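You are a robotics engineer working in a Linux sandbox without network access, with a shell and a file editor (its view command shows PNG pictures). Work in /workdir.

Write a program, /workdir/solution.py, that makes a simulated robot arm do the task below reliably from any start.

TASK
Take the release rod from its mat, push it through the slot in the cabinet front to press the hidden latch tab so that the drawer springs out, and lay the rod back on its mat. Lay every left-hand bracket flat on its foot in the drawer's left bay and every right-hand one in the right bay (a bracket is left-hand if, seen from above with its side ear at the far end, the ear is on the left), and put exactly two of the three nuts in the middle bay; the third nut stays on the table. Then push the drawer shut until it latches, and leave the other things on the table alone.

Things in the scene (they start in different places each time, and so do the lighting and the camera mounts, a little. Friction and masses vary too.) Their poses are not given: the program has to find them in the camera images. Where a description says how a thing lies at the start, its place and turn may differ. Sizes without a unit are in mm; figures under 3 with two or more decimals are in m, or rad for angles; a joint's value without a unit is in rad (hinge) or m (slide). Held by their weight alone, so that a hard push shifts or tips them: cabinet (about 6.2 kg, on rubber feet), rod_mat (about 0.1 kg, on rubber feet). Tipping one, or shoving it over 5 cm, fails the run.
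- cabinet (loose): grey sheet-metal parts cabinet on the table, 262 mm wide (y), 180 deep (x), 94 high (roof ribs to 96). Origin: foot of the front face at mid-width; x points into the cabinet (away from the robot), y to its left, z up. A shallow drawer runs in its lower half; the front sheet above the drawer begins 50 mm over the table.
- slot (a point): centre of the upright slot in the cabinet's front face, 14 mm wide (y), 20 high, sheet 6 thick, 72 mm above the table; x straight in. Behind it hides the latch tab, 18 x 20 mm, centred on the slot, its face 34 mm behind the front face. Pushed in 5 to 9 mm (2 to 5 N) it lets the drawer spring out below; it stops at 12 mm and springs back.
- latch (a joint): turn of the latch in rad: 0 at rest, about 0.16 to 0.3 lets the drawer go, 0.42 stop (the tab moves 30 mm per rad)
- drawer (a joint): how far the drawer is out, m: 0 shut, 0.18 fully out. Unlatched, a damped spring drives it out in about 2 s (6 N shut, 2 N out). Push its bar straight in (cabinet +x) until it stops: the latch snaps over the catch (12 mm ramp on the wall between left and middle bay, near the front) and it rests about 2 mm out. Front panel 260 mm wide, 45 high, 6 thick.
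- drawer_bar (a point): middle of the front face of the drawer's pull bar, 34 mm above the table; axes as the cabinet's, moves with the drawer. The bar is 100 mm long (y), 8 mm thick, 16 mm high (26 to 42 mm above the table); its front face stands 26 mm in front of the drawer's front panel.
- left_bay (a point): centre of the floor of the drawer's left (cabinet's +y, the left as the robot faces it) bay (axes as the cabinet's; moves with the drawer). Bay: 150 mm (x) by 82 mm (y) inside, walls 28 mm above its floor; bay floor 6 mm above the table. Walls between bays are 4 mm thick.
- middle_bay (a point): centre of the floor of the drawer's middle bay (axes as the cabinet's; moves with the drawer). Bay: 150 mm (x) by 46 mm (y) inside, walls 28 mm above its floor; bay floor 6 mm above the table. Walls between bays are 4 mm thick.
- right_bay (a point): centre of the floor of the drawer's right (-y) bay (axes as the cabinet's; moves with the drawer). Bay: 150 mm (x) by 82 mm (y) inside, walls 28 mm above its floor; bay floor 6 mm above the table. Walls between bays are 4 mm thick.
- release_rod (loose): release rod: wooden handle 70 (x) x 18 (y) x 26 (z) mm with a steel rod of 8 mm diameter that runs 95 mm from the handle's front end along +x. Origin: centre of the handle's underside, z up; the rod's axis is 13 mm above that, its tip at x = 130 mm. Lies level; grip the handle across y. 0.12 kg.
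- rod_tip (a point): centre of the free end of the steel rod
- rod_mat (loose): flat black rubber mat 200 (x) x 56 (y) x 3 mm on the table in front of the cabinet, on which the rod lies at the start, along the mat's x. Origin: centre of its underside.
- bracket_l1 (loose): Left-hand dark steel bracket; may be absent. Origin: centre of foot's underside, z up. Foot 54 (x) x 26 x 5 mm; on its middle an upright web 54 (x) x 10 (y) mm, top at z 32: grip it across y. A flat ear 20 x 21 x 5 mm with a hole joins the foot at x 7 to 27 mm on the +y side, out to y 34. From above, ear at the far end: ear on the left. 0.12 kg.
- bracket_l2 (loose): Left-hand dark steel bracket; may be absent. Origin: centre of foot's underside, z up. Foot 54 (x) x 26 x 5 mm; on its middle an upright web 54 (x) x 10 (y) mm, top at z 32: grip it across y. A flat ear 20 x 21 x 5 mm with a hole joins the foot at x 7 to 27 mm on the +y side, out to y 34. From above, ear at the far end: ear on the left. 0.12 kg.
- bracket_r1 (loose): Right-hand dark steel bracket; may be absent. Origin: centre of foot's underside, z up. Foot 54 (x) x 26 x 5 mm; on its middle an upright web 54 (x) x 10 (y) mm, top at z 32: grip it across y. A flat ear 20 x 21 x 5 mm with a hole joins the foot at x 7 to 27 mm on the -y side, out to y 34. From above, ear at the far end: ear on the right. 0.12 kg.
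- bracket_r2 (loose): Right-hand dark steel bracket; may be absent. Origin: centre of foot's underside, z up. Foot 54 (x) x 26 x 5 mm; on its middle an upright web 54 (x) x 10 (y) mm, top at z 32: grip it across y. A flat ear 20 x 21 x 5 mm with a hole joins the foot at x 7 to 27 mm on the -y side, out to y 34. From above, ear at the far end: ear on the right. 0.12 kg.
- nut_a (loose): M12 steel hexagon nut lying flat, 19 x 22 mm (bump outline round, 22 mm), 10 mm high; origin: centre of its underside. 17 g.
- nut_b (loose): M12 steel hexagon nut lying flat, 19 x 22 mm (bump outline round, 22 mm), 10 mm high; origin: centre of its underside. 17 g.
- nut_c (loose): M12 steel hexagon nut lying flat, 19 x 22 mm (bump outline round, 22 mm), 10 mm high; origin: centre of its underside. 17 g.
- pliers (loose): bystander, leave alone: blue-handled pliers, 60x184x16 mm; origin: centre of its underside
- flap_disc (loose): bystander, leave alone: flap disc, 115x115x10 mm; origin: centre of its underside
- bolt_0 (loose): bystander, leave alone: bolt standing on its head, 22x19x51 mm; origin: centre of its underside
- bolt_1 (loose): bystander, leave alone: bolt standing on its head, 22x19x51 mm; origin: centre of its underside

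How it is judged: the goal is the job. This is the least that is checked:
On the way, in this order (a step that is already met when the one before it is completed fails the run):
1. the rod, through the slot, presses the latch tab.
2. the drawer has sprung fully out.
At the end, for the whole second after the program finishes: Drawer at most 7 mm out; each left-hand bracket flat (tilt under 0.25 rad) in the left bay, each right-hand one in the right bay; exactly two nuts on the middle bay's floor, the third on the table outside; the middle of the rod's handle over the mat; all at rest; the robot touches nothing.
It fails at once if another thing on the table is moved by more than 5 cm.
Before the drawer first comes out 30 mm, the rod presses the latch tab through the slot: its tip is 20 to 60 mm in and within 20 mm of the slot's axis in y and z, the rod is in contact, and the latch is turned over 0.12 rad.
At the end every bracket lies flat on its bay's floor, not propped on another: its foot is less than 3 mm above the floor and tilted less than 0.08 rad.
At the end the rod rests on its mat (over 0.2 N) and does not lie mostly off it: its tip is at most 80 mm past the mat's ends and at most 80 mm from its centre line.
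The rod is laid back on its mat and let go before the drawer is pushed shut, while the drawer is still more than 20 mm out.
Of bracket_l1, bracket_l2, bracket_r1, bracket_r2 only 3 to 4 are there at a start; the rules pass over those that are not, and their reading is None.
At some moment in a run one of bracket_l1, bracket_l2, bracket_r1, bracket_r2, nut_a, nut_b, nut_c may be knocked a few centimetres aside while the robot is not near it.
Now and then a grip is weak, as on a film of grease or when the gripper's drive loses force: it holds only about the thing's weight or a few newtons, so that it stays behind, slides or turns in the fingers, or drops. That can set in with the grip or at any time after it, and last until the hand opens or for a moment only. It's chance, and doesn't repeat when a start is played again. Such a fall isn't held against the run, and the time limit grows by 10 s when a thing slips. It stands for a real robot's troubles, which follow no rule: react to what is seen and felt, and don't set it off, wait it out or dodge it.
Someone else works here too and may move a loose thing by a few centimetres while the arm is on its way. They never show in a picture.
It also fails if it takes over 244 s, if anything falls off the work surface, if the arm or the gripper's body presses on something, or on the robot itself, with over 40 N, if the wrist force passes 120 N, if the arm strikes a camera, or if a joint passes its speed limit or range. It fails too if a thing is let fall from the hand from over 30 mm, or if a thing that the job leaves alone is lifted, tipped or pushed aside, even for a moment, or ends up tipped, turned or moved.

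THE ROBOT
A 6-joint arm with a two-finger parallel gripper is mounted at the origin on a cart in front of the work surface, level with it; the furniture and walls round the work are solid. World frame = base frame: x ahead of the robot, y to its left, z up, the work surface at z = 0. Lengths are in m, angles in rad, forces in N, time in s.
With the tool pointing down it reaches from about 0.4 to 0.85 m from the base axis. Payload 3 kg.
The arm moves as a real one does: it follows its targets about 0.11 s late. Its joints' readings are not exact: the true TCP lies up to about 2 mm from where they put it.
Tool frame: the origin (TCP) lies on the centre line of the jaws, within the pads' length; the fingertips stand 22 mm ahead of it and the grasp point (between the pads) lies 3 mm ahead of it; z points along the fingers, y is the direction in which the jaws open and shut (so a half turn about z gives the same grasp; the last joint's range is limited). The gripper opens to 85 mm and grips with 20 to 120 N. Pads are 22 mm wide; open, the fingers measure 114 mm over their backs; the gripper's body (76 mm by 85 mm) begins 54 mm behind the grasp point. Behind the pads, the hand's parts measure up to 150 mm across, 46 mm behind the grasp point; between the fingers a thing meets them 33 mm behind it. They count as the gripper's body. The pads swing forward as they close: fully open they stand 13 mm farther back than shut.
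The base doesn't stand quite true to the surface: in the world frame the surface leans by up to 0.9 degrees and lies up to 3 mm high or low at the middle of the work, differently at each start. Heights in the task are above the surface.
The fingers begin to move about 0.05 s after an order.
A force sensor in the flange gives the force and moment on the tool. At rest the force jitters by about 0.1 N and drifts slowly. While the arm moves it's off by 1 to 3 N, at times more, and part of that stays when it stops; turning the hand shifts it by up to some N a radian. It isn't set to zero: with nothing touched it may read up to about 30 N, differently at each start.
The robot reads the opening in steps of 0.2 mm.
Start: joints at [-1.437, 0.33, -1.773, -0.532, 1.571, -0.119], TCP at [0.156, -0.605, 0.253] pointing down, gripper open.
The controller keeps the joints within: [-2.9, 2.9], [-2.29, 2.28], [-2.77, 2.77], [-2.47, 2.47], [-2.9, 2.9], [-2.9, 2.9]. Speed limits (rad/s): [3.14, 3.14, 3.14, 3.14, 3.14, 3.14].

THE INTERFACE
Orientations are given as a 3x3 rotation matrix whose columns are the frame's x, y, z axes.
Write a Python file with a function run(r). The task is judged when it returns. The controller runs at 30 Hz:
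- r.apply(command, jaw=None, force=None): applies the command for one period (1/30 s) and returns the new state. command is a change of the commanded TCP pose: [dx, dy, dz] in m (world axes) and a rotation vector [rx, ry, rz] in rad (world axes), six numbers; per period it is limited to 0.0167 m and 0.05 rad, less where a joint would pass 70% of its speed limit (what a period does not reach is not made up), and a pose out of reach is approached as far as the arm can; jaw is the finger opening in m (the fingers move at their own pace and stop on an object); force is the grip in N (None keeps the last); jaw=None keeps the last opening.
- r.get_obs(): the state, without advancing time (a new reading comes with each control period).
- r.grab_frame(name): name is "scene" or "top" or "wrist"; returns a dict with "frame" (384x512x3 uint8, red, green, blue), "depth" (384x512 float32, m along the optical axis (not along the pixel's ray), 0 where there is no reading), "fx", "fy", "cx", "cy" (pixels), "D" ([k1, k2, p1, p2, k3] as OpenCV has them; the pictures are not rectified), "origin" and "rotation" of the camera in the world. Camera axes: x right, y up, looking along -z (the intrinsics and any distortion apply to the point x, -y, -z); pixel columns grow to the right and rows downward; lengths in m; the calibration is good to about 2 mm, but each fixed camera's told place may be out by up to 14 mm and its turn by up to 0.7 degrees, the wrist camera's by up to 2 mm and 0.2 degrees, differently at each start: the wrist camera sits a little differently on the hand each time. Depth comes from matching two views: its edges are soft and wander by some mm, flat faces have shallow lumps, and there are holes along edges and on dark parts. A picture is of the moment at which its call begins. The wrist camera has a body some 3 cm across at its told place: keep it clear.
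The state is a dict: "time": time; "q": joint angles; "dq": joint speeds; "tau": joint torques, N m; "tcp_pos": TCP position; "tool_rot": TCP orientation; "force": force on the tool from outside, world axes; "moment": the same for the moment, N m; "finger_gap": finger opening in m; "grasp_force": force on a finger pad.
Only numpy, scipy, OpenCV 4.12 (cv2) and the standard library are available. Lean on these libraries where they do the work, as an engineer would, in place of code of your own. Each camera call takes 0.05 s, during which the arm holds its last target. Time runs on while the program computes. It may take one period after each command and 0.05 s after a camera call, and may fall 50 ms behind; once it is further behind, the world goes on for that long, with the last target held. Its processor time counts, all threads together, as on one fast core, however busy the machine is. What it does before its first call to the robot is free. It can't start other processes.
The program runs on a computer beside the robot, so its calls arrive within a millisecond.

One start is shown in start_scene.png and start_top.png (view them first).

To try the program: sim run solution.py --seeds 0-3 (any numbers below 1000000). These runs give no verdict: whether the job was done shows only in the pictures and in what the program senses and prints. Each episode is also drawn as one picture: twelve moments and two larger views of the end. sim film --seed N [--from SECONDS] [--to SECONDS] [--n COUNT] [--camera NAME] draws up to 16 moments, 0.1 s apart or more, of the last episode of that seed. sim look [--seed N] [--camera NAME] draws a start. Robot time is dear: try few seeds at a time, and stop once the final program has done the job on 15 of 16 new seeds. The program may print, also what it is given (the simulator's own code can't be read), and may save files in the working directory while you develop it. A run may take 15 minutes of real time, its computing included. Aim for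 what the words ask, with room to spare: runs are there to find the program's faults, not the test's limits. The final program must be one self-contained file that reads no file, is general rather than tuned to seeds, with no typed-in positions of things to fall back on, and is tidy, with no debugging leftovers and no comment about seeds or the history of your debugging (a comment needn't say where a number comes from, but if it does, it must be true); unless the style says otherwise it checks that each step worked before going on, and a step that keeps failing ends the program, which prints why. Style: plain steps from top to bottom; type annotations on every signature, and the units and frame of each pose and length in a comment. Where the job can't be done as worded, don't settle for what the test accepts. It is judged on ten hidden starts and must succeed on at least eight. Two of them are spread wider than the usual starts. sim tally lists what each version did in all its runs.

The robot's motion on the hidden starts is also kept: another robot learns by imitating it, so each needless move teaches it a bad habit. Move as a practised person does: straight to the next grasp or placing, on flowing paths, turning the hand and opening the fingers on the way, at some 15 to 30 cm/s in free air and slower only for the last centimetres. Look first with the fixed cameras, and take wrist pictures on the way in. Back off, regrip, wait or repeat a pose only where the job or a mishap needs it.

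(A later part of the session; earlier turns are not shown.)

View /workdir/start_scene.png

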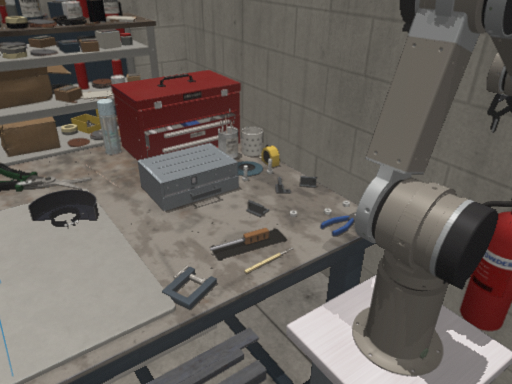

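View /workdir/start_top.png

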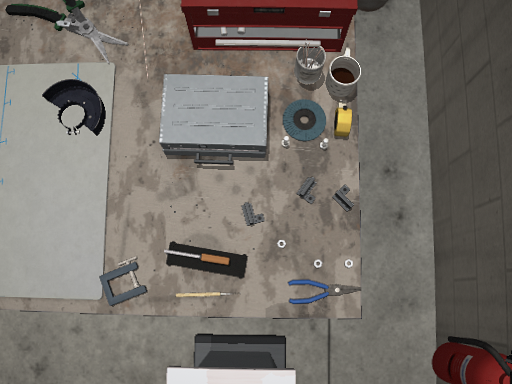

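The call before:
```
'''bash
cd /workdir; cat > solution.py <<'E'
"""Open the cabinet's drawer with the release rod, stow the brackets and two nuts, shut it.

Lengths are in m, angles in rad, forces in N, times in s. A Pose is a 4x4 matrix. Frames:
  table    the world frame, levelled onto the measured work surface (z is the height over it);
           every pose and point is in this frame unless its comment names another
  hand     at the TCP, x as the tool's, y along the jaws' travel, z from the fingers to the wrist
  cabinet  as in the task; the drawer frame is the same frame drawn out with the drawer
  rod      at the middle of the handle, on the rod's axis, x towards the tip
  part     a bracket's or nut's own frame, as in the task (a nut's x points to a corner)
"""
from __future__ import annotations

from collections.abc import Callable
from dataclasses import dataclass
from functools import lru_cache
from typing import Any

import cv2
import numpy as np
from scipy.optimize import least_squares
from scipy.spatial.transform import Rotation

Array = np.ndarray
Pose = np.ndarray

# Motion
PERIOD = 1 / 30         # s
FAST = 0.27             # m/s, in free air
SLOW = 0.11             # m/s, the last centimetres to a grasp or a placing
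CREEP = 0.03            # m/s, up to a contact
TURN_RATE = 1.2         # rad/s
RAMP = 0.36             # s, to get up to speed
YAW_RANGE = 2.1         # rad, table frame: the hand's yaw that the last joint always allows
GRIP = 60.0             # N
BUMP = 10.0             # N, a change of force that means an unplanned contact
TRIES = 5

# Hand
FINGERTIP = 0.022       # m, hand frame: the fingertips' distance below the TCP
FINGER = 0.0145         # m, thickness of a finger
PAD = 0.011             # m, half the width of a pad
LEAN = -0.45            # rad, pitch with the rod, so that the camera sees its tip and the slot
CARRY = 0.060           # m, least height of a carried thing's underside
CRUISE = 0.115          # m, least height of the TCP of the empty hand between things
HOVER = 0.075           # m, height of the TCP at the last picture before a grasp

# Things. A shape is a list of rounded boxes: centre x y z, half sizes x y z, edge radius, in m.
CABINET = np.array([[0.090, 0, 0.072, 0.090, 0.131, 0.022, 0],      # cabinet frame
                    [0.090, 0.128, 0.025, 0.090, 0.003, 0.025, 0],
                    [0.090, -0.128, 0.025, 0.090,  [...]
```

```text
[0.697  0.1338 0.     0.0939 0.     0.    ] [0.408  0.0343 0.0098 1.5554 0.     0.    ]
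bracket [ 0.5013 -0.26    0.     -0.9447  0.      0.    ]
bracket [ 0.5152 -0.0134  0.     -0.2901  0.      0.    ]
bracket [ 0.6169 -0.096   0.     -0.7897  0.      0.    ]
nut [ 0.427  -0.0966  0.      0.      0.      0.    ]
nut [ 0.4479 -0.1847  0.      0.      0.      0.    ]
nut [0.4062 0.1404 0.     0.     0.     0.    ]
0.29773712099999994
[ 0.7197  0.0657  0.     -0.1098  0.      0.    ] [0.4222 0.0513 0.0107 1.5724 0.     0.    ]
bracket [ 0.4437 -0.2464  0.     -0.7679  0.      0.    ]
bracket [ 0.5408 -0.0825  0.      0.2639  0.      0.    ]
bracket [ 0.6348 -0.2763  0.      0.5406  0.      0.    ]
nut [ 0.4258 -0.1539  0.      0.      0.      0.    ]
nut [ 0.4314 -0.0722  0.      0.      0.      0.    ]
nut [ 0.5458 -0.206   0.      0.      0.      0.    ]
0.182831945
[ 0.7109  0.0746  0.     -0.0862  0.      0.    ] [0.4192 0.0335 0.0105 1.3687 0.     0.    ]
bracket [ 0.5057 -0.2874  0.      0.4856  0.      0.    ]
bracket [ 0.5987 -0.1954  0.     -0.7091  0.      0.    ]
bracket [ 0.6166 -0.1051  0.      0.3754  0.      0.    ]
bracket [ 0.6717 -0.258   0.     -1.4879  0.      0.    ]
nut [ 0.4266 -0.0835  0.      0.      0.      0.    ]
nut [0.4482 0.1481 0.     0.     0.     0.    ]
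nut [ 0.4653 -0.2195  0.      0.      0.      0.    ]
0.1466327759999997
mv 0.23 [0.697  0.1338 0.     0.0939 0.     0.    ] 0.002
    bracket -1 [ 0.5073 -0.2808  0.      2.1753]
    nut 0 [ 0.4137 -0.2804  0.      0.4044]
    nut 0 [ 0.4372 -0.1142  0.      0.3467]
    nut 0 [ 0.4564 -0.2018  0.      0.445 ]
mv 0.165 [0.697  0.1338 0.     0.0939 0.     0.    ] 0.002
    bracket -1 [ 0.5072 -0.2786  0.      2.1842]
    nut 0 [ 0.4137 -0.2785  0.      0.3879]
    nut 0 [ 0.4362 -0.1137  0.      0.4225]
    nut 0 [ 0.4564 -0.2005  0.      0.4695]
far 0.136 [0.697  0.1338 0.     0.0939 0.     0.    ] 0.002
    bracket -1 [ 0.5075 -0.2772  0.      2.175 ]
    nut 0 [ 0.4137 -0.2785  0.      0.3879]
    nut 0 [ 0.4359 -0.1126  0.      0.3647]
    nut 0 [ 0.4568 -0.2008  0.      0.389 ]
    bracket 1 [ 0.5245 -0.0329  0.      2.7664]
mv 0.103 [0.697  0.1338 0.     0.0939 0.     0.    ] 0.002
    bracket -1 [ 0.507  -0.2767  0.      2.1798]
    nut 0 [ 0.4116 -0.2781  0.      0.4694]
    nut 0 [ 0.4379 -0.1116  0.     -0.0003]
    nut 0 [ 0.4561 -0.1999  0.      0.3159]
    bracket 1 [ 0.5242 -0.0321  0.      2.7871]
b2 .14 0.118 [0.697  0.1338 0.     0.0939 0.     0.    ] 0.002
    bracket -1 [ 0.507  -0.2767  0.      2.1798]
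    nut 0 [ 0.4116 -0.2781  0.      0.4694]
    nut 0 [ 0.4379 -0.1116  0.     -0.0003]
    nut 0 [ 0.4561 -0.1999  0.      0.3159]
    bracket 1 [ 0.5235 -0.0295  0.      2.8187]
    bracket 1 [ 0.6245 -0.1135  0.     -0.7775]
True [ 0.4167  0.0165  0.0168  1.5525 -0.0032  0.    ]
[0.412  0.0519 0.     1.5315 0.     0.    ] 0.016376007999999942
mv 0.111 [0.697  0.1338 0.     0.0939 0.     0.    ] 0.002
    bracket -1 [ 0.507  -0.2767  0.      2.1798]
    nut 0 [ 0.4116 -0.2781  0.      0.4694]
    nut 0 [ 0.4379 -0.1116  0.     -0.0003]
    nut 0 [ 0.4561 -0.1999  0.      0.3159]
    bracket 1 [ 0.5235 -0.0294  0.      2.809 ]
    bracket 1 [ 0.6225 -0.1114  0.     -0.7819]
b2 .08 0.103 [0.697  0.1338 0.     0.0939 0.     0.    ] 0.002
    bracket -1 [ 0.507  -0.2767  0.      2.1798]
    nut 0 [ 0.4116 -0.2781  0.      0.4694]
    nut 0 [ 0.4379 -0.1116  0.     -0.0003]
    nut 0 [ 0.4561 -0.1999  0.      0.3159]
    bracket 1 [ 0.5237 -0.0293  0.      2.8016]
    bracket 1 [ 0.6225 -0.1114  0.     -0.7819]
False [ 0.4167  0.0165  0.0168  1.5525 -0.0032  0.    ]
[0.4149 0.0515 0.     1.5445 0.     0.    ] 0.014926186999999924
nuts 0.093 [0.697  0.1338 0.     0.0939 0.     0.    ] 0.002
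    bracket -1 [ 0.507  -0.2767  0.      2.1798]
    nut 0 [ 0.4111 -0.2789  0.      0.4239]
    nut 0 [ 0.435  -0.1131  0.      0.4642]
    nut 0 [ 0.4561 -0.1999  0.      0.3159]
    bracket 1 [ 0.5237 -0.0293  0.      2.8016]
    bracket 1 [ 0.6225 -0.1114  0.     -0.7819]
nut 0.099 [0.697  0.1338 0.     0.0939 0.     0.    ] 0.002
    bracket -1 [ 0.507  -0.2767  0.      2.1798]
    nut 0 [ 0.4111 -0.2789  0.      0.4239]
    nut 0 [ 0.4342 -0.1126  0.      0.4279]
    nut 0 [ 0.4561 -0.1999  0.      0.3159]
    bracket 1 [ 0.5237 -0.0293  0.      2.8016]
    bracket 1 [ 0.6225 -0.1114  0.     -0.7819]
rod .15 0.079 [0.697  0.1338 0.     0.0939 0.     0.    ] 0.002
    bracket -1 [ 0.507  -0.2767  0.      2.1798]
    nut 0 [ 0.4111 -0.2789  0.      0.4239]
    nut 0 [ 0.4342 -0.1126  0.      0.4279]
    nut 0 [ 0.4561 -0.1999  0.      0.3159]
    bracket 1 [ 0.5237 -0.0293  0.      2.8016]
    bracket 1 [ 0.6225 -0.1114  0.     -0.7819]
True [ 0.4148  0.0149  0.0164  1.541  -0.0008  0.    ]
[0.4104 0.05   0.     1.5438 0.     0.    ] 0.02267816100000042
rod .09 0.088 [0.697  0.1338 0.     0.0939 0.     0.    ] 0.002
    bracket -1 [ 0.507  -0.2767  0.      2.1798]
    nut 0 [ 0.4111 -0.2789  0.      0.4239]
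    nut 0 [ 0.4342 -0.1126  0.      0.4279]
    nut 0 [ 0.4561 -0.1999  0.      0.3159]
    bracket 1 [ 0.5237 -0.0293  0.      2.8016]
    bracket 1 [ 0.6225 -0.1114  0.     -0.7819]
True [ 0.4148  0.0158  0.0168  1.5367  0.0027 -0.    ]
[0.4111 0.05   0.     1.5437 0.     0.    ] 0.032879536000000265
slot 0.157 [0.7045 0.1276 0.     0.0771 0.     0.    ] 0.0
    bracket -1 [ 0.507  -0.2767  0.      2.1798]
    nut 0 [ 0.4111 -0.2789  0.      0.4239]
    nut 0 [ 0.4342 -0.1126  0.      0.4279]
    nut 0 [ 0.4561 -0.1999  0.      0.3159]
    bracket 1 [ 0.5253 -0.0289  0.      2.7847]
    bracket 1 [ 0.6225 -0.1114  0.     -0.7819]
slot 0.014000000000000123
slot2 0.133 [0.7066 0.1202 0.     0.0839 0.     0.    ] 0.0027378154918551445
    bracket -1 [ 0.507  -0.2767  0.      2.1798]
    nut 0 [ 0.4111 -0.2789  0.      0.4239]
    nut 0 [ 0.4342 -0.1126  0.      0.4279]
    nut 0 [ 0.4561 -0.1999  0.      0.3159]
    bracket 1 [ 0.5253 -0.0289  0.      2.7847]
    bracket 1 [ 0.6225 -0.1114  0.     -0.7819]
slot 0.02200000000000013
```

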